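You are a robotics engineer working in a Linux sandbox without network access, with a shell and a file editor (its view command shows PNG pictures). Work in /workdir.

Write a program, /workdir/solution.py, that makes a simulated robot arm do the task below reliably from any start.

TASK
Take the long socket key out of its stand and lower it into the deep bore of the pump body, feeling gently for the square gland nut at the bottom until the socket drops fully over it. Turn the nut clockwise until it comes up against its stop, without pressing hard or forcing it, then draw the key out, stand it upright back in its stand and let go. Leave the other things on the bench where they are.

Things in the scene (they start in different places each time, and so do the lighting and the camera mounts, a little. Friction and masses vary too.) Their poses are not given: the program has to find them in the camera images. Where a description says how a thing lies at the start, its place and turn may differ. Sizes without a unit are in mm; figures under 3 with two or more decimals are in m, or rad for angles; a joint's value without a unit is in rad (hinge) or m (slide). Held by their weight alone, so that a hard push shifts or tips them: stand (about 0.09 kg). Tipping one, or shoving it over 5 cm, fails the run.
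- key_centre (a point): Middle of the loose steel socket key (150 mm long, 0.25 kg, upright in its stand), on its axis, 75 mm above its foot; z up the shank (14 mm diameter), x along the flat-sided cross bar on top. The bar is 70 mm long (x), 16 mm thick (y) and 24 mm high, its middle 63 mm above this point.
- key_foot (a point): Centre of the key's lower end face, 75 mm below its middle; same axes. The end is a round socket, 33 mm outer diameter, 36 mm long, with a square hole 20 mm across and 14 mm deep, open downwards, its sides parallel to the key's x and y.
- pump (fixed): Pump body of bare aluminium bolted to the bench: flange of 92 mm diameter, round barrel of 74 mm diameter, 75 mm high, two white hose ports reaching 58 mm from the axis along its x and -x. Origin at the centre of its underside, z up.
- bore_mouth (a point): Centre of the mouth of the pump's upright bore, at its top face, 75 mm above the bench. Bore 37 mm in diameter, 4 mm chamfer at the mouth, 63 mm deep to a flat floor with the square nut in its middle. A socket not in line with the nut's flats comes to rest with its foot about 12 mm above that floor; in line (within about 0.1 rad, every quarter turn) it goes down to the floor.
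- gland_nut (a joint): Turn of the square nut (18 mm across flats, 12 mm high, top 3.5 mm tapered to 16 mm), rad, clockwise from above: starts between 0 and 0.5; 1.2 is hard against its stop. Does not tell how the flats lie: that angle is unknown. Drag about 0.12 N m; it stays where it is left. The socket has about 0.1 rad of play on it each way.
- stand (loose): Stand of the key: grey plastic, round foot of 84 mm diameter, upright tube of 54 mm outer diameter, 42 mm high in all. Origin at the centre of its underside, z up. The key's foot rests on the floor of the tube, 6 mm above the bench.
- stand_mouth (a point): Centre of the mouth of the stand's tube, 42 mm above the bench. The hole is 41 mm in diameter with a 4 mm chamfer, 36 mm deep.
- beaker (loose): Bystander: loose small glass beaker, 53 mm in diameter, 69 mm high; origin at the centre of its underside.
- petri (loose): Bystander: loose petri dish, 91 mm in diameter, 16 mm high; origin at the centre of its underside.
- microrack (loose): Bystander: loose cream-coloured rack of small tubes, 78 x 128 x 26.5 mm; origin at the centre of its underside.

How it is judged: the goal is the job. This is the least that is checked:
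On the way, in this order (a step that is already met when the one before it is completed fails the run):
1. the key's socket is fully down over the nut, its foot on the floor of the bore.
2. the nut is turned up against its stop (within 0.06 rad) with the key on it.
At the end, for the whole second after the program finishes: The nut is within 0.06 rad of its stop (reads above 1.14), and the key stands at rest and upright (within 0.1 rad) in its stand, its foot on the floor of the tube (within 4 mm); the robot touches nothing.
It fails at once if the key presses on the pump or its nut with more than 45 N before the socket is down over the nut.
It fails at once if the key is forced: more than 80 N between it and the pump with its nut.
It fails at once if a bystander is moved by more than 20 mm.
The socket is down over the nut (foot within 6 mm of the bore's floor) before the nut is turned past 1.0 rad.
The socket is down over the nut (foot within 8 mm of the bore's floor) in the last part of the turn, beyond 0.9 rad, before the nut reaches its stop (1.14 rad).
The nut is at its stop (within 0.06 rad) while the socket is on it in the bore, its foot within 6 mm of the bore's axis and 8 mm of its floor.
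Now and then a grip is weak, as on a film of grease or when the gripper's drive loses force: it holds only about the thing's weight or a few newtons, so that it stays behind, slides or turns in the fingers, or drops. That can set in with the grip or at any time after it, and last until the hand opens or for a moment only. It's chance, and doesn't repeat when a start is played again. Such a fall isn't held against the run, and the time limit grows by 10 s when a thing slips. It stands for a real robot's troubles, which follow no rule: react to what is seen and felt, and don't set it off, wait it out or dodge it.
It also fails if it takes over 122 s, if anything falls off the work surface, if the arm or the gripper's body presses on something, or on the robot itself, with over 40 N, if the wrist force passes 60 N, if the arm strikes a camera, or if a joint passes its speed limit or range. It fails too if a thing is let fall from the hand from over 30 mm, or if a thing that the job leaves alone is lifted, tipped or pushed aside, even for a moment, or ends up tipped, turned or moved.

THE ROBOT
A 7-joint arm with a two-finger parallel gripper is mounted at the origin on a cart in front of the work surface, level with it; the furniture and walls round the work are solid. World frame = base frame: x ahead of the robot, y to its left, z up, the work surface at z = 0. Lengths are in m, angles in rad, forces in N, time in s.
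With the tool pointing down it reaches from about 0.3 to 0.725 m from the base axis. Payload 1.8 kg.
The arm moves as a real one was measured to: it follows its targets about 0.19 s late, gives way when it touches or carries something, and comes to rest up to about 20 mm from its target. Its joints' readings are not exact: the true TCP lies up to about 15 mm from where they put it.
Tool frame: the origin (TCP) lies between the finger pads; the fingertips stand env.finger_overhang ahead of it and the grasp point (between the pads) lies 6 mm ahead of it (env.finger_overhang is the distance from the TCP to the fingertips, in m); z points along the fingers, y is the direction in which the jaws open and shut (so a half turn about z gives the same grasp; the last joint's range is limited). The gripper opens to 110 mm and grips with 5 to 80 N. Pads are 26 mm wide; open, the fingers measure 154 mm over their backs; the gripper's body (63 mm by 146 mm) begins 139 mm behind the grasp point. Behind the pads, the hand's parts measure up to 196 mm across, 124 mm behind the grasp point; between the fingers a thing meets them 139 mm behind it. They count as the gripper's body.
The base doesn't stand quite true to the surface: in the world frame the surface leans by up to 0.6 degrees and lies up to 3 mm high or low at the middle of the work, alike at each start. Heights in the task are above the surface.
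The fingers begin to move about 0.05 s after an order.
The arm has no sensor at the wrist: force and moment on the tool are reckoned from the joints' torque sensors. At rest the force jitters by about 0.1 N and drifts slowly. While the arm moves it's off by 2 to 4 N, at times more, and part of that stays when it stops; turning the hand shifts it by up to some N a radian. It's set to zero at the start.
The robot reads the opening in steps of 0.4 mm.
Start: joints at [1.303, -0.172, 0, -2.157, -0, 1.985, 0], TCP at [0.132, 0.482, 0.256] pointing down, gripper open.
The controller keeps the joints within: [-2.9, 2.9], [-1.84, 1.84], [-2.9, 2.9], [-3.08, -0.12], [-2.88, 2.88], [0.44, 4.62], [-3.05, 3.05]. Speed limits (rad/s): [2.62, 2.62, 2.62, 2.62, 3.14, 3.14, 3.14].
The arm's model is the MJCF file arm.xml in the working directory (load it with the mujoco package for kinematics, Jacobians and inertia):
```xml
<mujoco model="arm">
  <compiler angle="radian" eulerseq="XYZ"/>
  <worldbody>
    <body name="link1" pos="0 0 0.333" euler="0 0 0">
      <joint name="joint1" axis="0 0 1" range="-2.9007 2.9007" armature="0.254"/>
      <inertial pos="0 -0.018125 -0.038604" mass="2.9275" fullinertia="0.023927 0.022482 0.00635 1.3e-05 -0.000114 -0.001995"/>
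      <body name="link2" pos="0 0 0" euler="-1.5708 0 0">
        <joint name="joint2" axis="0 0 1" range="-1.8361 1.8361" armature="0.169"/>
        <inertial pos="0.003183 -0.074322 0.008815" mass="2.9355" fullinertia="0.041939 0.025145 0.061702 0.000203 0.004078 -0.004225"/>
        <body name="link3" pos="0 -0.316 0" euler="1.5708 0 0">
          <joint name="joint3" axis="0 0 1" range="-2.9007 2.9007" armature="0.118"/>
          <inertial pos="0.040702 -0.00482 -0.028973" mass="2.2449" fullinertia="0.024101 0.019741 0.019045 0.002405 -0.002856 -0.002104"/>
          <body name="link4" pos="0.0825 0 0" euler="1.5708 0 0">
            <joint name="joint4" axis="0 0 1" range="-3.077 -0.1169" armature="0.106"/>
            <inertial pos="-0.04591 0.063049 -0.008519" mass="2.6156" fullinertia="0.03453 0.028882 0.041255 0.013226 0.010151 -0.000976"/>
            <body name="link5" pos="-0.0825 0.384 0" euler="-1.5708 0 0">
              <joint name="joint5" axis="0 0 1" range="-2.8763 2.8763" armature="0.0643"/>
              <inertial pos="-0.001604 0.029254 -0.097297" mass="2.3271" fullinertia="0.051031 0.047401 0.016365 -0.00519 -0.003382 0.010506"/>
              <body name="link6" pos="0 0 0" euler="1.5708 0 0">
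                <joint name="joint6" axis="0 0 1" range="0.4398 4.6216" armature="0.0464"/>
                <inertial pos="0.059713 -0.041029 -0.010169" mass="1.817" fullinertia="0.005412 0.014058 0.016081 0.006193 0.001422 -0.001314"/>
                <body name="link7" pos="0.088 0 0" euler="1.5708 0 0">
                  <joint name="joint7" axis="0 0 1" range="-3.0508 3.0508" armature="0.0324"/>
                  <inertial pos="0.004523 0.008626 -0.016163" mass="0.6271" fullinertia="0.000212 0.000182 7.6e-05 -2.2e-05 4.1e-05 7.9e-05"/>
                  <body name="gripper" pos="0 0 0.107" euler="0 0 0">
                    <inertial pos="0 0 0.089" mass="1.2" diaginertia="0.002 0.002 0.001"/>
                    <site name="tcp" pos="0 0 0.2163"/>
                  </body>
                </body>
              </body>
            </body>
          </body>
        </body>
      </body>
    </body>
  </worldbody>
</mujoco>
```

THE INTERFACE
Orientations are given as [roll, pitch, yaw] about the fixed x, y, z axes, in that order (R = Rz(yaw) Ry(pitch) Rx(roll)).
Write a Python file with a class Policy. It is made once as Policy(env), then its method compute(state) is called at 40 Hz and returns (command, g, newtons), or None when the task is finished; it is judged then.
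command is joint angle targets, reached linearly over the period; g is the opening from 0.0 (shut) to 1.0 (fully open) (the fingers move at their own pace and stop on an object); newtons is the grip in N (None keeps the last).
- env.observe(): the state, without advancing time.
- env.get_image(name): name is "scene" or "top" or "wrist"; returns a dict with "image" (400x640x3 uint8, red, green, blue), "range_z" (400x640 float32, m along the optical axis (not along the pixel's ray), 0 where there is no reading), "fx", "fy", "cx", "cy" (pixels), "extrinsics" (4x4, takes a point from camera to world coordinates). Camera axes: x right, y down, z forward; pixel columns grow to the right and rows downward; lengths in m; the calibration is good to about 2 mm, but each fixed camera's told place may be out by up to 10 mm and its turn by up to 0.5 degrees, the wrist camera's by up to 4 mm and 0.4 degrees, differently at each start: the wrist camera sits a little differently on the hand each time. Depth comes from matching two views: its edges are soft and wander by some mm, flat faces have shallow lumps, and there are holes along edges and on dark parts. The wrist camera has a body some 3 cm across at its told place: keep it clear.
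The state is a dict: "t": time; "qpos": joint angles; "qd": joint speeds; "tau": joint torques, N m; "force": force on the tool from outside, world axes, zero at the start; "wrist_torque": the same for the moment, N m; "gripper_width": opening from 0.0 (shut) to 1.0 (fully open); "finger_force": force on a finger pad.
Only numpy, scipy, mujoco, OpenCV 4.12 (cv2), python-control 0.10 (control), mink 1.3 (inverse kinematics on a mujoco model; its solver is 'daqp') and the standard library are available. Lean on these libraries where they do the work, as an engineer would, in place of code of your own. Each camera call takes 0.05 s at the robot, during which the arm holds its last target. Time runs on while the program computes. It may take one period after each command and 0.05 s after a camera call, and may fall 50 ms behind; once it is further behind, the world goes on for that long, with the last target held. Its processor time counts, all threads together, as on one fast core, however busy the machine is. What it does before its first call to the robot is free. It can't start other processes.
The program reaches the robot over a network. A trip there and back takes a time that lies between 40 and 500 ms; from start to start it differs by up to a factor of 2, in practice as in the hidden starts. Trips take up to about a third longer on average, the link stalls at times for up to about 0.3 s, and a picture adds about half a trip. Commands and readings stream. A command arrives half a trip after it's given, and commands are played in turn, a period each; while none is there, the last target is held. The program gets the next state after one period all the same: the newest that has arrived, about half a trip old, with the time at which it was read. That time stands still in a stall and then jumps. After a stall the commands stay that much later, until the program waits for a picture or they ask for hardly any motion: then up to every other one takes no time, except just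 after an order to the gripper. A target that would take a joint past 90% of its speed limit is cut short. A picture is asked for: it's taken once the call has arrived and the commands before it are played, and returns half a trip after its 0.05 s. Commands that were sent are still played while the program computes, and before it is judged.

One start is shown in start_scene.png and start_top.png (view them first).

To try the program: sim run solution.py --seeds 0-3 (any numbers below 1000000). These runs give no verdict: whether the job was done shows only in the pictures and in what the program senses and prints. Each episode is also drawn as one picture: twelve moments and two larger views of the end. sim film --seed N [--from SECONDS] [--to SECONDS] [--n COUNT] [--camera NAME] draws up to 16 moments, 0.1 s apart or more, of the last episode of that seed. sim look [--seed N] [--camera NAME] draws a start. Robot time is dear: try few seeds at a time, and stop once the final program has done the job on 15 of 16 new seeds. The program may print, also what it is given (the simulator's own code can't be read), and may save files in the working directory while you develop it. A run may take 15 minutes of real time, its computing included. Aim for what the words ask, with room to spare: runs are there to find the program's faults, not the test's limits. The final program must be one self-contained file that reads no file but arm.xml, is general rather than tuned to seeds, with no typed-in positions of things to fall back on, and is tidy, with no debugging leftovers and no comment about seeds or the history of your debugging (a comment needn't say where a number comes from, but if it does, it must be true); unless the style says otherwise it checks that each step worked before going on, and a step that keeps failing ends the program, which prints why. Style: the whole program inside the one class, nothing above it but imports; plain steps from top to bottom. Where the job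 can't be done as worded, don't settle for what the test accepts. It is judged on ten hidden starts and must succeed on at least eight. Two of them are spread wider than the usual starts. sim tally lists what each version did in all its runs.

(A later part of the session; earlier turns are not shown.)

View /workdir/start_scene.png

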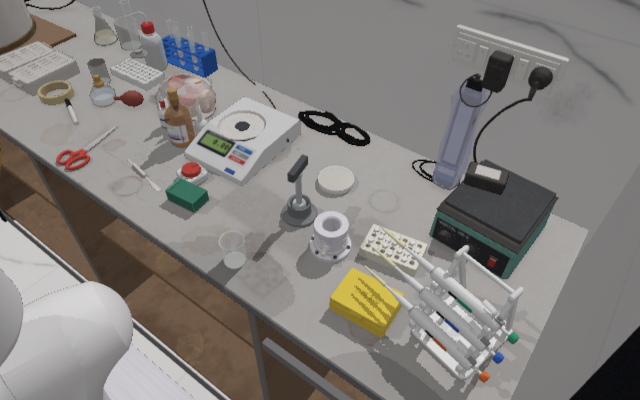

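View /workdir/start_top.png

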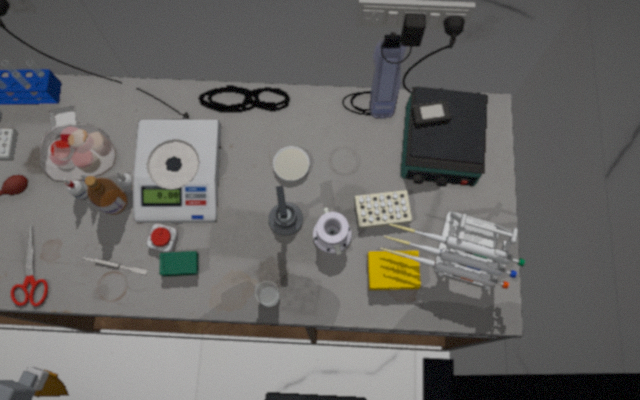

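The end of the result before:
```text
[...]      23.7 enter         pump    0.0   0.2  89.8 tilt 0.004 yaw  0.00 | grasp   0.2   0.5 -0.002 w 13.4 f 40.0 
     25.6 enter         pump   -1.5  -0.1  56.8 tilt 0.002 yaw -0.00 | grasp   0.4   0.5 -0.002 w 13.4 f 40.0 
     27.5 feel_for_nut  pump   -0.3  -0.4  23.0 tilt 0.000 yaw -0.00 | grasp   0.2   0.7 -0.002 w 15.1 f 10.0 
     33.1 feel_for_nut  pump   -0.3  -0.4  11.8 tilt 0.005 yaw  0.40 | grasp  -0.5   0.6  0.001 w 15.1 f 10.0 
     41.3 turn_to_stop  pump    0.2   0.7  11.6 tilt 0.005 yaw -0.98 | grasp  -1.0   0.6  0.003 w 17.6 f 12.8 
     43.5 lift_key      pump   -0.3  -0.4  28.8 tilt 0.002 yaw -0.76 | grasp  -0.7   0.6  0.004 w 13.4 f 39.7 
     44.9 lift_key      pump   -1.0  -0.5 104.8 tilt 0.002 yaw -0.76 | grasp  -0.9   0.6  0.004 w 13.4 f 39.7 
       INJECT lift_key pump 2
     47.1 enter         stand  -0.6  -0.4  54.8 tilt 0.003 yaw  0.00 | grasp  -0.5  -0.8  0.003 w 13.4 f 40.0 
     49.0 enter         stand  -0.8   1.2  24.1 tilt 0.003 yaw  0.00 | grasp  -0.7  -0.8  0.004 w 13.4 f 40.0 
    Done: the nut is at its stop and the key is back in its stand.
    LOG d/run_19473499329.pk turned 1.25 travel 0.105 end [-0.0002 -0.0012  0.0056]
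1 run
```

```bash
cd /workdir; python - <<'E'
import pickle
log,ims,_=pickle.load(open('d/run_19346302440.pk','rb'))
for l in log[::4]:
    if 47.5<l[0]['t']<55.5: print('%.2f w %.1f f %.1f cmd %.2f %.0f'%(l[0]['t'],l[0]['gripper_width']*110,l[0]['finger_force'],l[1][1],l[1][2]))
E
cat solution.py
```

```text
47.58 w 13.4 f 39.5 cmd 0.00 40
47.68 w 13.4 f 39.5 cmd 0.00 40
47.78 w 13.4 f 39.5 cmd 0.00 40
47.89 w 13.4 f 39.5 cmd 0.00 40
47.98 w 13.4 f 39.5 cmd 0.20 40
48.08 w 13.4 f 39.5 cmd 0.20 40
48.18 w 13.4 f 39.5 cmd 0.20 40
48.29 w 13.4 f 39.5 cmd 0.20 40
48.82 w 22.1 f 0.0 cmd 0.20 40
48.92 w 22.1 f 0.0 cmd 0.00 40
49.02 w 22.1 f 0.0 cmd 0.00 40
49.12 w 22.1 f 0.0 cmd 0.00 40
49.23 w 22.1 f 0.0 cmd 0.45 40
49.32 w 6.3 f 0.0 cmd 0.45 40
49.43 w 0.7 f 0.0 cmd 0.45 40
49.52 w 0.4 f 0.0 cmd 0.45 40
49.62 w 11.9 f 0.0 cmd 0.45 40
49.73 w 43.6 f 0.0 cmd 0.45 40
49.80 w 48.1 f 0.0 cmd 0.45 40
49.92 w 49.5 f 0.0 cmd 0.45 40
50.02 w 49.5 f 0.0 cmd 0.45 40
50.13 w 49.5 f 0.0 cmd 0.45 40
50.22 w 49.5 f 0.0 cmd 0.45 40
50.95 w 49.5 f 0.0 cmd 0.45 40
51.07 w 49.5 f 0.0 cmd 0.45 40
51.16 w 49.5 f 0.0 cmd 0.45 40
51.23 w 49.5 f 0.0 cmd 0.45 40
51.37 w 49.5 f 0.0 cmd 0.45 40
51.46 w 49.5 f 0.0 cmd 0.45 40
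51.57 w 49.5 f 0.0 cmd 0.45 40
51.66 w 49.5 f 0.0 cmd 0.45 40
51.77 w 49.5 f 0.0 cmd 0.45 40
51.86 w 49.5 f 0.0 cmd 0.45 40
51.96 w 49.5 f 0.0 cmd 0.45 40
52.07 w 49.5 f 0.0 cmd 0.45 40
52.17 w 49.5 f 0.0 cmd 0.45 40
52.23 w 49.5 f 0.0 cmd 0.45 40
52.35 w 49.5 f 0.0 cmd 0.00 40
52.47 w 49.5 f 0.0 cmd 0.00 40
52.56 w 49.5 f 0.0 cmd 0.00 40
52.65 w 48.8 f 0.0 cmd 0.00 40
52.76 w 17.2 f 0.7 cmd 0.00 40
52.87 w 13.4 f 40.0 cmd 0.00 40
53.39 w 15.1 f 9.7 cmd 0.00 40
53.51 w 15.1 f 9.7 cmd 0.00 40
53.61 w 15.1 f 9.7 cmd 0.00 40
53.71 w 15.1 f 9.7 cmd 0.00 40
53.81 w 15.1 f 9.7 cmd 0.45 40
54.34 w 15.1 f 9.7 cmd 0.45 40
54.44 w 15.1 f 9.7 cmd 0.45 40
54.56 w 15.1 f 9.7 cmd 0.45 40
54.64 w 34.8 f 0.0 cmd 0.45 40
54.74 w 47.8 f 0.0 cmd 0.45 40
54.83 w 49.2 f 0.0 cmd 0.45 40
54.94 w 49.5 f 0.0 cmd 0.45 40
55.06 w 49.5 f 0.0 cmd 0.45 40
55.15 w 49.5 f 0.0 cmd 0.45 40
55.25 w 49.5 f 0.0 cmd 0.45 40
55.35 w 49.5 f 0.0 cmd 0.45 40
55.45 w 49.5 f 0.0 cmd 0.45 40
import cv2
import mink
import mujoco
import numpy as np
from scipy.spatial.transform import Rotation


class Policy:
    """Takes the socket key, turns the pump's gland nut to its stop and stands the key back.

    Poses are 4x4 matrices in the frame of the arm's joint readings. The key's pose has its origin at the
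    foot, z up the shank and x along the bar; the pump's and the stand's lie on the bench, z upright.
    The steps are generators that yield one command per control period.
    """

    class Failed(Exception):
        """A step's check did not pass."""

    DT = 0.025

    # The arm as identified from free motions: a spring and damper at each joint and at the flange,
    # dry friction in the joints and a standing torque error.
    JOINT_K = np.array([40, 30.3, 51.4, 26.1, 34, 25.2, 9.3])
    JOINT_D = np.array([5.6, 6.3, 6.5, 5.8, 3.6, 2.3, 1.1])
    FLANGE_K = np.repeat([403, 14.7], 3)
    FLANGE_D = np.repeat([35.6, 1.9], 3)
    FRICTION = np.array([0.85, 1.28, 0.81, 0.82, 0.77, 0.76, 0.30])
    BIAS = np.array([0.04, 1.45, 0.16, -0.68, -0.02, 0.0, 0.04])

    KEY_LENGTH, KEY_WEIGHT = 0.150, 2.45
    BORE_MOUTH, NUT_TOP, BORE_FLOOR = 0.075, 0.024, 0.012
    STAND_MOUTH, STAND_FLOOR = 0.042, 0.006
    HOVER = 0.105  # height of the key's foot, clear of pump and stand
    GRASP = 0.138  # height of the TCP above the key's foot
    STROKE = 0.110
    AJAR = 0.45  # opening that passes over the bar
    PRISED = 0.0164 / STROKE  # opening wider than the bar: it is twisting between the pads
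    FIRM, CLUTCH = 40.0, 10.0  # grips; the light one lets the bar prise the jaws apart before the nut is forced

    def __init__(self, env):
        self.env = env
        self.model = mujoco.MjModel.from_xml_path("arm.xml")
        self.data = mujoco.MjData(self.model)
        self.ik = mink.Configuration(self.model)
        self.reach = mink.FrameTask("tcp", "site", 1.0, 0.5)
        self.elbow = mink.PostureTask(self.model, [0, 0, 0.1, 0, 0, 0, 0])
        self.elbow.set_target(np.zeros(7))
        self.limits = [mink.ConfigurationLimit(self.model)]
        self.opening, self.newtons, self.press = 1.0, self.FIRM, 0.0
        self.square = np.linalg.inv(self.pose(z=self.GRASP, roll=np.pi))  # the key in a perfect grasp
        self.grasp = self.square  # the key's pose in the tool frame
        self.holding = self.grip_is_sound = False
        self.clutch, self.turned, self.nut_is_tight = self.CLUTCH, 0.0, False
        self.steps = self.job()

    def compute(self, state):
        self.state = state
        return next(self.steps, None)

    # ------------------------------------------------------------------ the job

    def job(self):
        self.q, self.v = np.array(self.state["qpos"]), np.zeros(7)
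        try:
            yield from self.persist(self.calibrate_wrist_camera)
            yield from self.persist(self.find_key_and_pump)
            yield from self.persist(self.inspect_pump)
            yield from self.persist(self.use_key, tries=7)
            print("Done: the nut is at its stop and the key is back in its stand.")
        except self.Failed as reason:
            print(f"Gave up: {reason}")

    def persist(self, step, tries=3):
        for attempt in range(tries):
            try:
                if attempt:
                    yield from self.relax()
                yield from step()
                return
            except self.Failed as failure:
                reason = str(failure)
                print(f"At {self.state['t']:.1f} s: {reason}.")
        raise self.Failed(reason)

    def require(self, condition, complaint):
        if not condition:
            raise self.Failed(complaint)

    def use_key(self):
        """After a mishap this starts over, and goes on from wherever the key has ended up."""
        yield from self.take_key()
        if not self.nut_is_tight and not self.key_is_in(self.pump, self.BORE_MOUTH):
            yield from self.lift_key()
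            self.pump = yield from self.enter(self.pump, "pump", self.BORE_MOUTH)
        if self.key_is_in(self.pump, self.BORE_MOUTH):
            yield from self.feel_for_nut()
            yield from self.turn_to_stop()
        if not self.key_is_in(self.stand, self.STAND_MOUTH):
            yield from self.lift_key()
            self.stand = yield from self.enter(self.stand, "stand", self.STAND_MOUTH)
        yield from self.stand_key()

    # ------------------------------------------------------------------ the steps

    def calibrate_wrist_camera(self):
        """Corrects the camera's told place by where it sees the open fingers, and times the link."""
        yield from self.hold(0.05)
        asked = self.state["t"]
        shot = self.env.get_image("wrist")
        self.state = self.env.observe()
        self.lag = np.clip(self.state["t"] - asked, 0.3, 0.8)
        tool = self.tool(self.state["qpos"])
        self.told_mount = np.linalg.inv(tool) @ shot["extrinsics"]
        points = self.cloud(shot, self.told_mount).reshape(-1, 3)
        x, y = points[abs(points[:, 2] + 0.02) < 0.02, :2].T
        inner = (abs(x) < 0.006) & (abs(y) < 0.07)
        left, right = y[inner & (y < 0)], y[inner & (y > 0)]
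        self.require(min(len(left), len(right)) > 50, "the wrist camera does not see the fingers")
        middle = (np.median(left) + np.median(right)) / 2
        front = np.median(x[(abs(abs(y - middle) - 0.0625) < 0.0035) & (x > 0)])
        self.require(abs(front - 0.0105) < 0.008, "the wrist camera does not see the fingers where they are")
        self.mount = self.pose(x=0.0105 - front, y=-middle) @ self.told_mount

    def find_key_and_pump(self):
        yield from self.hold(0.05)
        view = self.look("top")
        self.stand, key_score = self.spot(view, "bar", self.STAND_FLOOR + self.KEY_LENGTH)
        self.pump, pump_score = self.spot(view, "pump", self.BORE_MOUTH)
        self.require(key_score > 0.3, "no key in sight")
        self.require(pump_score > 0.5, "no pump in sight")
        self.key = self.stand @ self.pose(z=self.STAND_FLOOR)
        # The foot travels above whatever stands between the two.
        ground = view["points"][..., :2] - self.stand[:2, 3]
        way = self.pump[:2, 3] - self.stand[:2, 3]
        aside = np.linalg.norm(ground - np.clip(ground @ way / (way @ way), 0, 1)[..., None] * way, axis=-1)
        between = view["height"][(aside < 0.03) & (np.linalg.norm(ground, axis=-1) > 0.055)]
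        self.travel = np.clip(np.sort(between)[-5] + 0.015, self.HOVER, 0.22)

    def inspect_pump(self):
        self.opening = self.AJAR
        self.pump = self.facing(self.pump)
        yield from self.move(self.pump @ self.pose(x=-0.01, z=self.travel + 0.01), 0.22)
        yield from self.hold(0.2)
        self.pump = self.locate(self.look("wrist"), "pump", self.BORE_MOUTH, self.pump)

    def take_key(self):
        """Grips the bar of the standing key. A key in the hand is kept if the grip is sound or it hangs free."""
        if self.holding:
            self.check_grasp()
            if self.grip_is_sound or self.height(self.key) > self.NUT_TOP + 0.004:
                return
        yield from self.let_go()
        yield from self.find_key()
        yield from self.move(self.key @ self.pose(z=0.045))
        yield from self.move(self.key, 0.06)
        self.opening, self.newtons = 0.0, self.FIRM
        yield from self.wait(lambda: self.state["finger_force"] > 0.5 * self.FIRM, self.lag + 1.0)
        yield from self.hold(0.1)
        self.holding = True
        self.check_grasp()
        self.grip_is_sound = self.state["finger_force"] > 0.7 * self.FIRM
        self.q = np.array(self.state["qpos"])
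        self.require(self.grip_is_sound, "the jaws do not grip")
        if self.key[:3, 2] @ self.bench[:3, 2] < np.cos(0.02):
            yield from self.move(self.upright(self.planned(), self.height(self.planned())), 0.02)

    def find_key(self):
        """Looks down on the key where it was last seen, in the stand and in the pump."""
        for place in (self.key, self.stand, self.pump):
            above = self.upright(place, self.travel)
            yield from self.move(above, 0.15)
            yield from self.hold(0.2)
            view = self.look("wrist")
            near = np.linalg.norm(view["points"][..., :2] - above[:2, 3], axis=-1) < 0.05
            tops = view["height"][near & (abs(view["height"] - 0.165) < 0.03)]
            if len(tops) > 500:
                break
        else:
            raise self.Failed("the key is not standing in the stand or the pump")
        top = np.median(tops)
        bar = self.locate(view, "bar", top, above) @ self.pose(z=top)
        # In the pump, the wrist needs room for what is left of the turn.
        in_pump = np.linalg.norm(bar[:2, 3] - self.pump[:2, 3]) < 0.04
        bar = self.facing(bar, max(0.8 - self.turned, 0) * in_pump)
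        if np.linalg.norm(bar[:2, 3] - self.stand[:2, 3]) < 0.06:
            self.stand = self.locate(view, "stand", self.STAND_MOUTH, self.facing(self.stand))
        # A bar further from a hole's axis than the socket's clearance allows belongs to a leaning key.
        for hole, clearance in ((self.stand, 0.006), (self.pump, 0.004)):
            x, y = (np.linalg.inv(bar) @ hole @ [0, 0, top, 1])[:2]
            if clearance < np.hypot(x, y) < 0.045:
                bar = bar @ self.pose(roll=y / self.KEY_LENGTH, pitch=-x / self.KEY_LENGTH)
        self.key = bar @ self.pose(z=-self.KEY_LENGTH)

    def lift_key(self):
        """Lifts the key a little and then right out; sets it down again if it does not come along."""
        self.newtons = self.FIRM
        start = self.planned()
        floor = self.height(start)
        if floor > self.STAND_MOUTH:
            yield from self.move(self.upright(start, self.travel))
            return
        for height, speed in ((floor + 0.018, 0.04), (self.travel, 0.1)):
            yield from self.move(self.upright(start, height), speed)
            yield from self.hold(0.1)
            self.check_grasp()
            if not self.grip_is_sound:
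                yield from self.move(self.upright(start, self.height(self.planned())), 0.04)
                yield from self.move(self.upright(start, floor), 0.05)
                raise self.Failed("the key slides in the hand")

    def enter(self, hole, shape, mouth):
        """Carries the key to a hole, lines the two up in one picture and lowers the socket into the mouth."""
        yield from self.move(hole @ self.pose(z=self.travel), 0.15)
        yield from self.move(hole @ self.pose(z=mouth + 0.018))
        yield from self.hold(0.15)
        view = self.look("wrist")
        self.check_grasp(view)
        hole = self.locate(view, shape, mouth, hole)
        self.q = np.array(self.state["qpos"])
        yield from self.move(hole @ self.pose(z=mouth + 0.008), 0.04)
        yield from self.move(hole @ self.pose(z=mouth - 0.016), 0.03)
        yield from self.hold(0.2)
        view = self.look("wrist")
        self.check_grasp(view)
        hole = self.locate(view, shape, mouth, hole)
        if not self.key_is_in(hole, mouth):
            yield from self.move(hole @ self.pose(z=mouth + 0.018), 0.04)
            raise self.Failed(f"the socket is caught on the rim of the {shape}")
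        return hole

    def feel_for_nut(self):
        """Rests the socket on the nut and turns it until it drops to the floor of the bore."""
        def dropped():
            return self.gap() < 0.007

        if self.gap() > 0.003:
            yield from self.move(self.over(self.pump, self.NUT_TOP + 0.006), 0.04)
            yield from self.move(self.pump @ self.pose(z=self.NUT_TOP + 0.006))
            self.newtons = self.clutch
            yield from self.move(self.pump @ self.pose(z=self.NUT_TOP), 0.015)
            self.press = 6.0
            yield from self.hold(0.4)
            self.check_grasp()
            self.require(self.grip_is_sound, "the key has shifted in the hand")
            # The sweep runs anticlockwise, so that a socket caught on the nut's taper cannot drag the nut to
            # its stop. The short turn before it frees a socket that has come down on that taper.
            yield from self.turn(-0.3, 0.3, dropped)
            yield from self.turn(0.3, 0.3, dropped)
            yield from self.turn(np.pi / 2 + 0.3, 0.3, lambda: dropped() or self.prised())
            yield from self.hold(self.lag)
            self.require(dropped(), "the socket does not drop over the nut")
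        self.newtons, self.press = self.clutch, 4.0
        yield from self.move(self.over(self.pump, self.BORE_FLOOR), 0.02)
        yield from self.settle()
        self.check_grasp()
        self.require(self.grip_is_sound, "the key has shifted in the hand")
        self.require(self.gap() < 0.003, "the socket is not down on the floor of the bore")

    def turn_to_stop(self):
        """Turns clockwise until the stop makes the bar prise the jaws apart, then eases back into the play."""
        self.nut_is_tight = False
        start = self.actual()
        room = self.model.joint("joint7").range[1] - 0.1 - self.q[6]
        yield from self.turn(-min(2.2, room), 0.2, self.prised)
        yield from self.settle()
        self.check_grasp()
        twist = np.clip((self.state["gripper_width"] * self.STROKE - 0.015) / 0.02, 0, 0.3)  # across a pad's width
        self.turned += self.yaw(np.linalg.inv(self.actual()) @ start) - twist
        self.require(self.grip_is_sound, "the grip gave way during the turn")
        self.require(self.prised() and self.gap() < 0.003, "the turn did not end against the stop")
        yield from self.turn(twist + 0.1, 0.4)
        if self.turned < 0.6 and self.clutch == self.CLUTCH:
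            self.clutch = 1.25 * self.CLUTCH
            raise self.Failed("the nut stuck sooner than its stop can come")
        self.nut_is_tight = True
        yield from self.relax()

    def stand_key(self):
        """Sets the key on the floor of the stand, lets go and looks that it stands."""
        yield from self.move(self.upright(self.planned(), self.STAND_FLOOR - 0.003), 0.025)
        yield from self.settle()
        self.key = self.actual()
        yield from self.let_go()
        yield from self.find_key()
        offset = (np.linalg.inv(self.stand) @ self.key)[:3, 3] - [0, 0, self.STAND_FLOOR]
        self.require(np.hypot(*offset[:2]) < 0.009 and abs(offset[2]) < 0.004, "the key does not stand true in the stand")

    # ------------------------------------------------------------------ the hand

    def let_go(self):
        """Opens the jaws and raises the hand clear of the bar."""
        if self.opening != self.AJAR:
            self.q = np.array(self.state["qpos"])
            self.opening, self.holding, self.grasp = self.AJAR, False, self.square
            yield from self.wait(lambda: self.state["gripper_width"] > self.AJAR - 0.1, self.lag + 1.5)
        if self.height(self.planned()) < self.HOVER - 0.01:
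            yield from self.move(self.upright(self.planned(), self.travel), 0.12)

    def check_grasp(self, view=None):
        """Measures the key's pose in the hand from the top of its bar, and notes if the grip has given."""
        view = view or self.look("wrist")
        points = (view["points"].reshape(-1, 3) - view["tool"][:3, 3]) @ view["tool"][:3, :3]
        strip = points[(abs(points - [0, 0, -0.015]) < [0.065, 0.004, 0.055]).all(axis=1)][:, ::2]
        slopes = np.arange(-0.9, 0.9, 0.02)
        levels = strip @ np.array([-np.sin(slopes), np.cos(slopes)])
        votes = np.array([np.histogram(level, 100, (-0.1, 0.1))[0] for level in levels.T])
        slope, level = np.unravel_index(votes.argmax(), votes.shape)
        top = strip[abs(levels[:, slope] - (0.002 * level - 0.099)) < 0.003]
        if len(top) < 400:
            self.holding = False
            raise self.Failed("the key is not in the hand")
        along_x, along_z, x, z = cv2.fitLine(top.astype(np.float32), cv2.DIST_HUBER, 0.001, 1e-5, 1e-4).ravel()
        face = self.pose(x=x, z=z, pitch=-np.arctan(along_z / along_x))
        ends = np.percentile((top - [x, z]) @ face[::2, 0], [0.5, 99.5])
        middle = ends.mean() if np.ptp(ends) > 0.064 else ends[1] - 0.034
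        grasp = face @ self.pose(x=middle, z=self.KEY_LENGTH, roll=np.pi)
        slid = np.linalg.norm((grasp - self.grasp) @ [0, 0, self.GRASP, 1])
        if slid > 0.002 or self.state["finger_force"] < 0.7 * self.newtons:
            self.grip_is_sound = False
        self.grasp = grasp
        self.key = self.actual()

    def prised(self):
        return self.state["gripper_width"] > self.PRISED

    def planned(self):
        """The key's pose that the targets ask for (with an empty hand, the pose of the key it would grasp)."""
        return self.tool(self.q) @ self.grasp

    def actual(self):
        """The key's pose by the joint readings."""
        return self.tool(self.state["qpos"]) @ self.grasp

    def height(self, pose):
        return (pose[:3, 3] - self.bench[:3, 3]) @ self.bench[:3, 2]

    def gap(self):
        """How far the key's foot is above the floor of the bore."""
        return (np.linalg.inv(self.pump) @ self.actual())[2, 3] - self.BORE_FLOOR

    def key_is_in(self, hole, mouth):
        x, y, z = (np.linalg.inv(hole) @ self.actual())[:3, 3]
        return np.hypot(x, y) < 0.02 and z < mouth - 0.008

    # ------------------------------------------------------------------ poses

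    @staticmethod
    def pose(x=0.0, y=0.0, z=0.0, roll=0.0, pitch=0.0, yaw=0.0):
        pose = np.eye(4)
        pose[:3, :3] = Rotation.from_euler("xyz", [roll, pitch, yaw]).as_matrix()
        pose[:3, 3] = x, y, z
        return pose

    @staticmethod
    def yaw(pose):
        return np.arctan2(pose[1, 0], pose[0, 0])

    def upright(self, pose, height):
        """The pose stood square to the bench at a given height."""
        local = np.linalg.inv(self.bench) @ pose
        return self.bench @ self.pose(*local[:2, 3], height, yaw=self.yaw(local))

    def over(self, hole, height):
        """The key's pose on a hole's axis at a given height, turned as it is now."""
        return hole @ self.pose(z=height, yaw=self.yaw(np.linalg.inv(hole) @ self.planned()))

    def facing(self, pose, ahead=None):
        """The pose turned to point away from the base, or by half turns to the nearest to `ahead` from that."""
        turn = np.arctan2(pose[1, 3], pose[0, 3]) - self.yaw(pose)
        return pose @ self.pose(yaw=turn if ahead is None else np.pi * round((turn + ahead) / np.pi))

    # ------------------------------------------------------------------ motion

    def tool(self, q):
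        self.data.qpos[:] = q
        mujoco.mj_forward(self.model, self.data)
        pose = np.eye(4)
        pose[:3, :3] = self.data.site("tcp").xmat.reshape(3, 3)
        pose[:3, 3] = self.data.site("tcp").xpos
        return pose

    def solve(self, key_pose):
        self.ik.update(self.q)
        self.reach.set_target(mink.SE3.from_matrix(key_pose @ np.linalg.inv(self.grasp)))
        for _ in range(2):
            step = mink.solve_ik(self.ik, [self.reach, self.elbow], 1.0, "daqp", 1e-6, limits=self.limits)
            self.ik.integrate_inplace(step, 1.0)
        return self.ik.q

    def command(self, q):
        """The target that makes the arm's spring supply the torque for following q and pressing down."""
        if self.holding and self.state["gripper_width"] < 0.06:
            self.holding = False
            raise self.Failed("the key has slipped out of the hand")
        v = (q - self.q) / self.DT
        a = np.clip((v - self.v) / self.DT, -4, 4)
        self.q, self.v = q, v
        self.tool(q)
        flange, inertial = np.zeros((6, 7)), np.zeros(7)
        mujoco.mj_jacBody(self.model, self.data, flange[:3], flange[3:], self.model.body("gripper").id)
        mujoco.mj_mulM(self.model, self.data, inertial, a)
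        stiffness = np.diag(self.JOINT_K) + flange.T * self.FLANGE_K @ flange
        damping = np.diag(self.JOINT_D) + flange.T * self.FLANGE_D @ flange
        sinking = -0.005 * np.linalg.pinv(flange)[:, 2] * [0, 1, 0, 1, 0, 1, 0] * (self.press > 0)
        torque = inertial + damping @ v + self.FRICTION * np.tanh((v + sinking) / 0.001) - self.BIAS
        torque += flange[2] * (self.KEY_WEIGHT * self.holding - self.press)
        return q + np.linalg.solve(stiffness, torque), self.opening, self.newtons

    def hold(self, seconds):
        for _ in range(round(seconds / self.DT)):
            yield self.command(self.q)

    def wait(self, until, seconds):
        for command in self.hold(seconds):
            yield command
            if until():
                return

    def settle(self):
        """Waits until the readings have caught up with the commands and the arm is still."""
        end = self.state["t"] + self.lag + 0.1
        yield from self.wait(lambda: self.state["t"] > end and abs(self.state["qd"]).max() < 0.01, self.lag + 1.0)

    def relax(self):
        """Stops, and takes the strain off whatever the hand touches."""
        self.press, self.v = 0.0, np.zeros(7)
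        yield from self.settle()
        self.q = np.array(self.state["qpos"])

    def move(self, goal, speed=0.08):
        """Takes the key's pose smoothly and in a straight line to the goal, at about this mean speed."""
        start = self.planned()
        turn = Rotation.from_matrix(goal[:3, :3] @ start[:3, :3].T).as_rotvec()
        distance, angle = np.linalg.norm(goal[:3, 3] - start[:3, 3]), np.linalg.norm(turn)
        if distance < 0.0005 and angle < 0.002:
            return
        seconds = max(distance / speed, angle / 0.7, 2.5 * np.sqrt(distance), 0.4)
        for u in np.linspace(0, 1, round(seconds / self.DT) + 1)[1:]:
            s = u ** 3 * (10 - 15 * u + 6 * u * u)
            pose = start + s * (goal - start)
            pose[:3, :3] = Rotation.from_rotvec(s * turn).as_matrix() @ start[:3, :3]
            yield self.command(self.solve(pose))

    def turn(self, angle, speed, until=lambda: False):
        """Turns the key about its axis at a steady speed, anticlockwise for a positive angle."""
        start = self.planned()
        for yaw in np.linspace(0, angle, round(abs(angle) / speed / self.DT) + 2)[1:]:
            if until():
                return
            yield self.command(self.solve(start @ self.pose(yaw=yaw)))

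    # ------------------------------------------------------------------ vision

    @staticmethod
    def lens(shot):
        return np.array([[shot["fx"], 0, shot["cx"]], [0, shot["fy"], shot["cy"]], [0, 0, 1]])

    def cloud(self, shot, camera):
        depth = np.where(shot["range_z"] > 0, shot["range_z"], np.nan)
        rows, columns = np.indices(depth.shape)
        rays = camera[:3, :3] @ np.linalg.inv(self.lens(shot))
        return np.dstack([columns * depth, rows * depth, depth]) @ rays.T + camera[:3, 3]

    def look(self, name):
        """Takes a picture, fits the bench's plane in it and gives each pixel's point and height."""
        shot = self.env.get_image(name)
        self.state = self.env.observe()
        tool = shot["extrinsics"] @ np.linalg.inv(self.told_mount)
        camera = tool @ self.mount if name == "wrist" else np.array(shot["extrinsics"])
        points = self.cloud(shot, camera)
        flat = points[::5, ::5].reshape(-1, 3)
        flat = flat[(abs(flat[:, 2]) < 0.03) & (abs(np.hypot(flat[:, 0], flat[:, 1]) - 0.55) < 0.25)]
        self.require(len(flat) > 200, "the bench is not in sight")
        basis = np.c_[flat[:, :2], np.ones(len(flat))]
        plane = np.array([0, 0, np.median(flat[:, 2])])
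        for band in (0.008, 0.005, 0.003, 0.002):
            near = abs(basis @ plane - flat[:, 2]) < band
            plane = np.linalg.lstsq(basis[near], flat[near, 2], rcond=None)[0]
        self.bench = self.pose(z=plane[2], roll=np.arctan(plane[1]), pitch=-np.arctan(plane[0]))
        height = ((points - self.bench[:3, 3]) @ self.bench[:3, 2]).astype(np.float32)
        return dict(points=points, height=height, tool=tool, project=self.lens(shot) @ np.linalg.inv(camera)[:3])

    def spot(self, view, shape, height):
        """Searches the arm's reach for a top face of this shape and height with nothing tall around it."""
        centre = self.upright(self.pose(x=0.4), 0)
        above = self.section(view, centre, height, 0.5, 0.0025)
        ring, fussiness = ((0.006, 0.035), 4) if shape == "bar" else ((0.006, 0.015), 1)
        return self.match(shape, centre, 0.0025, 0.15, abs(above) < 0.025, fussiness * (above > -0.4 * height), ring)

    def locate(self, view, shape, height, near):
        """Finds a top face closely, near a known pose. What is hidden counts neither for nor against."""
        centre = self.upright(near, 0)
        above = self.section(view, centre, height, 0.12, 0.001)
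        level = 1.0 * (abs(above) < 0.007) - (above <= -0.007)
        pose, score = self.match(shape, centre, 0.001, 0.03, level, level, (0, 0.01))
        self.require(score > 0.45, f"the {shape} is not where it should be")
        return pose

    def section(self, view, centre, height, radius, cell):
        """A map of a level plane about `centre`: how far above it the camera's ray through each cell ends."""
        half = round(radius / cell)
        grid = np.array([[cell, 0, -half * cell], [0, cell, -half * cell], [0, 0, height], [0, 0, 1]])
        return cv2.warpPerspective(view["height"], view["project"] @ centre @ grid, (2 * half + 1, 2 * half + 1),
                                   flags=cv2.INTER_NEAREST | cv2.WARP_INVERSE_MAP, borderValue=np.nan) - height

    def match(self, shape, centre, cell, yaw_step, wanted, unwanted, ring):
        """The pose with most of `wanted` inside the shape's outline and least of `unwanted` in a ring round it."""
        pad = round(0.07 / cell)
        y, x = np.mgrid[-pad:pad + 1, -pad:pad + 1] * cell
        yaws = np.arange(-np.pi / 2, np.pi / 2, yaw_step) if shape == "bar" else np.zeros(1)
        scores = []
        for yaw in yaws:
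            if shape == "bar":
                along, across = x * np.cos(yaw) + y * np.sin(yaw), y * np.cos(yaw) - x * np.sin(yaw)
                edge = np.maximum(abs(along) - 0.035, abs(across) - 0.008)
            else:
                inner, outer = {"pump": (0.020, 0.037), "stand": (0.021, 0.027)}[shape]
                edge = np.maximum(inner - np.hypot(x, y), np.hypot(x, y) - outer)
            inside, outside = (
                cv2.matchTemplate(np.float32(image), np.float32(zone / zone.sum()), cv2.TM_CCORR)
                for image, zone in ((wanted, edge < 0), (unwanted, (edge >= ring[0]) & (edge < ring[1]))))
            scores.append(inside - outside)
        scores = np.array(scores)
        turn, row, column = np.unravel_index(scores.argmax(), scores.shape)
        half = scores.shape[1] // 2
        return centre @ self.pose((column - half) * cell, (row - half) * cell, yaw=yaws[turn]), scores.max()
```

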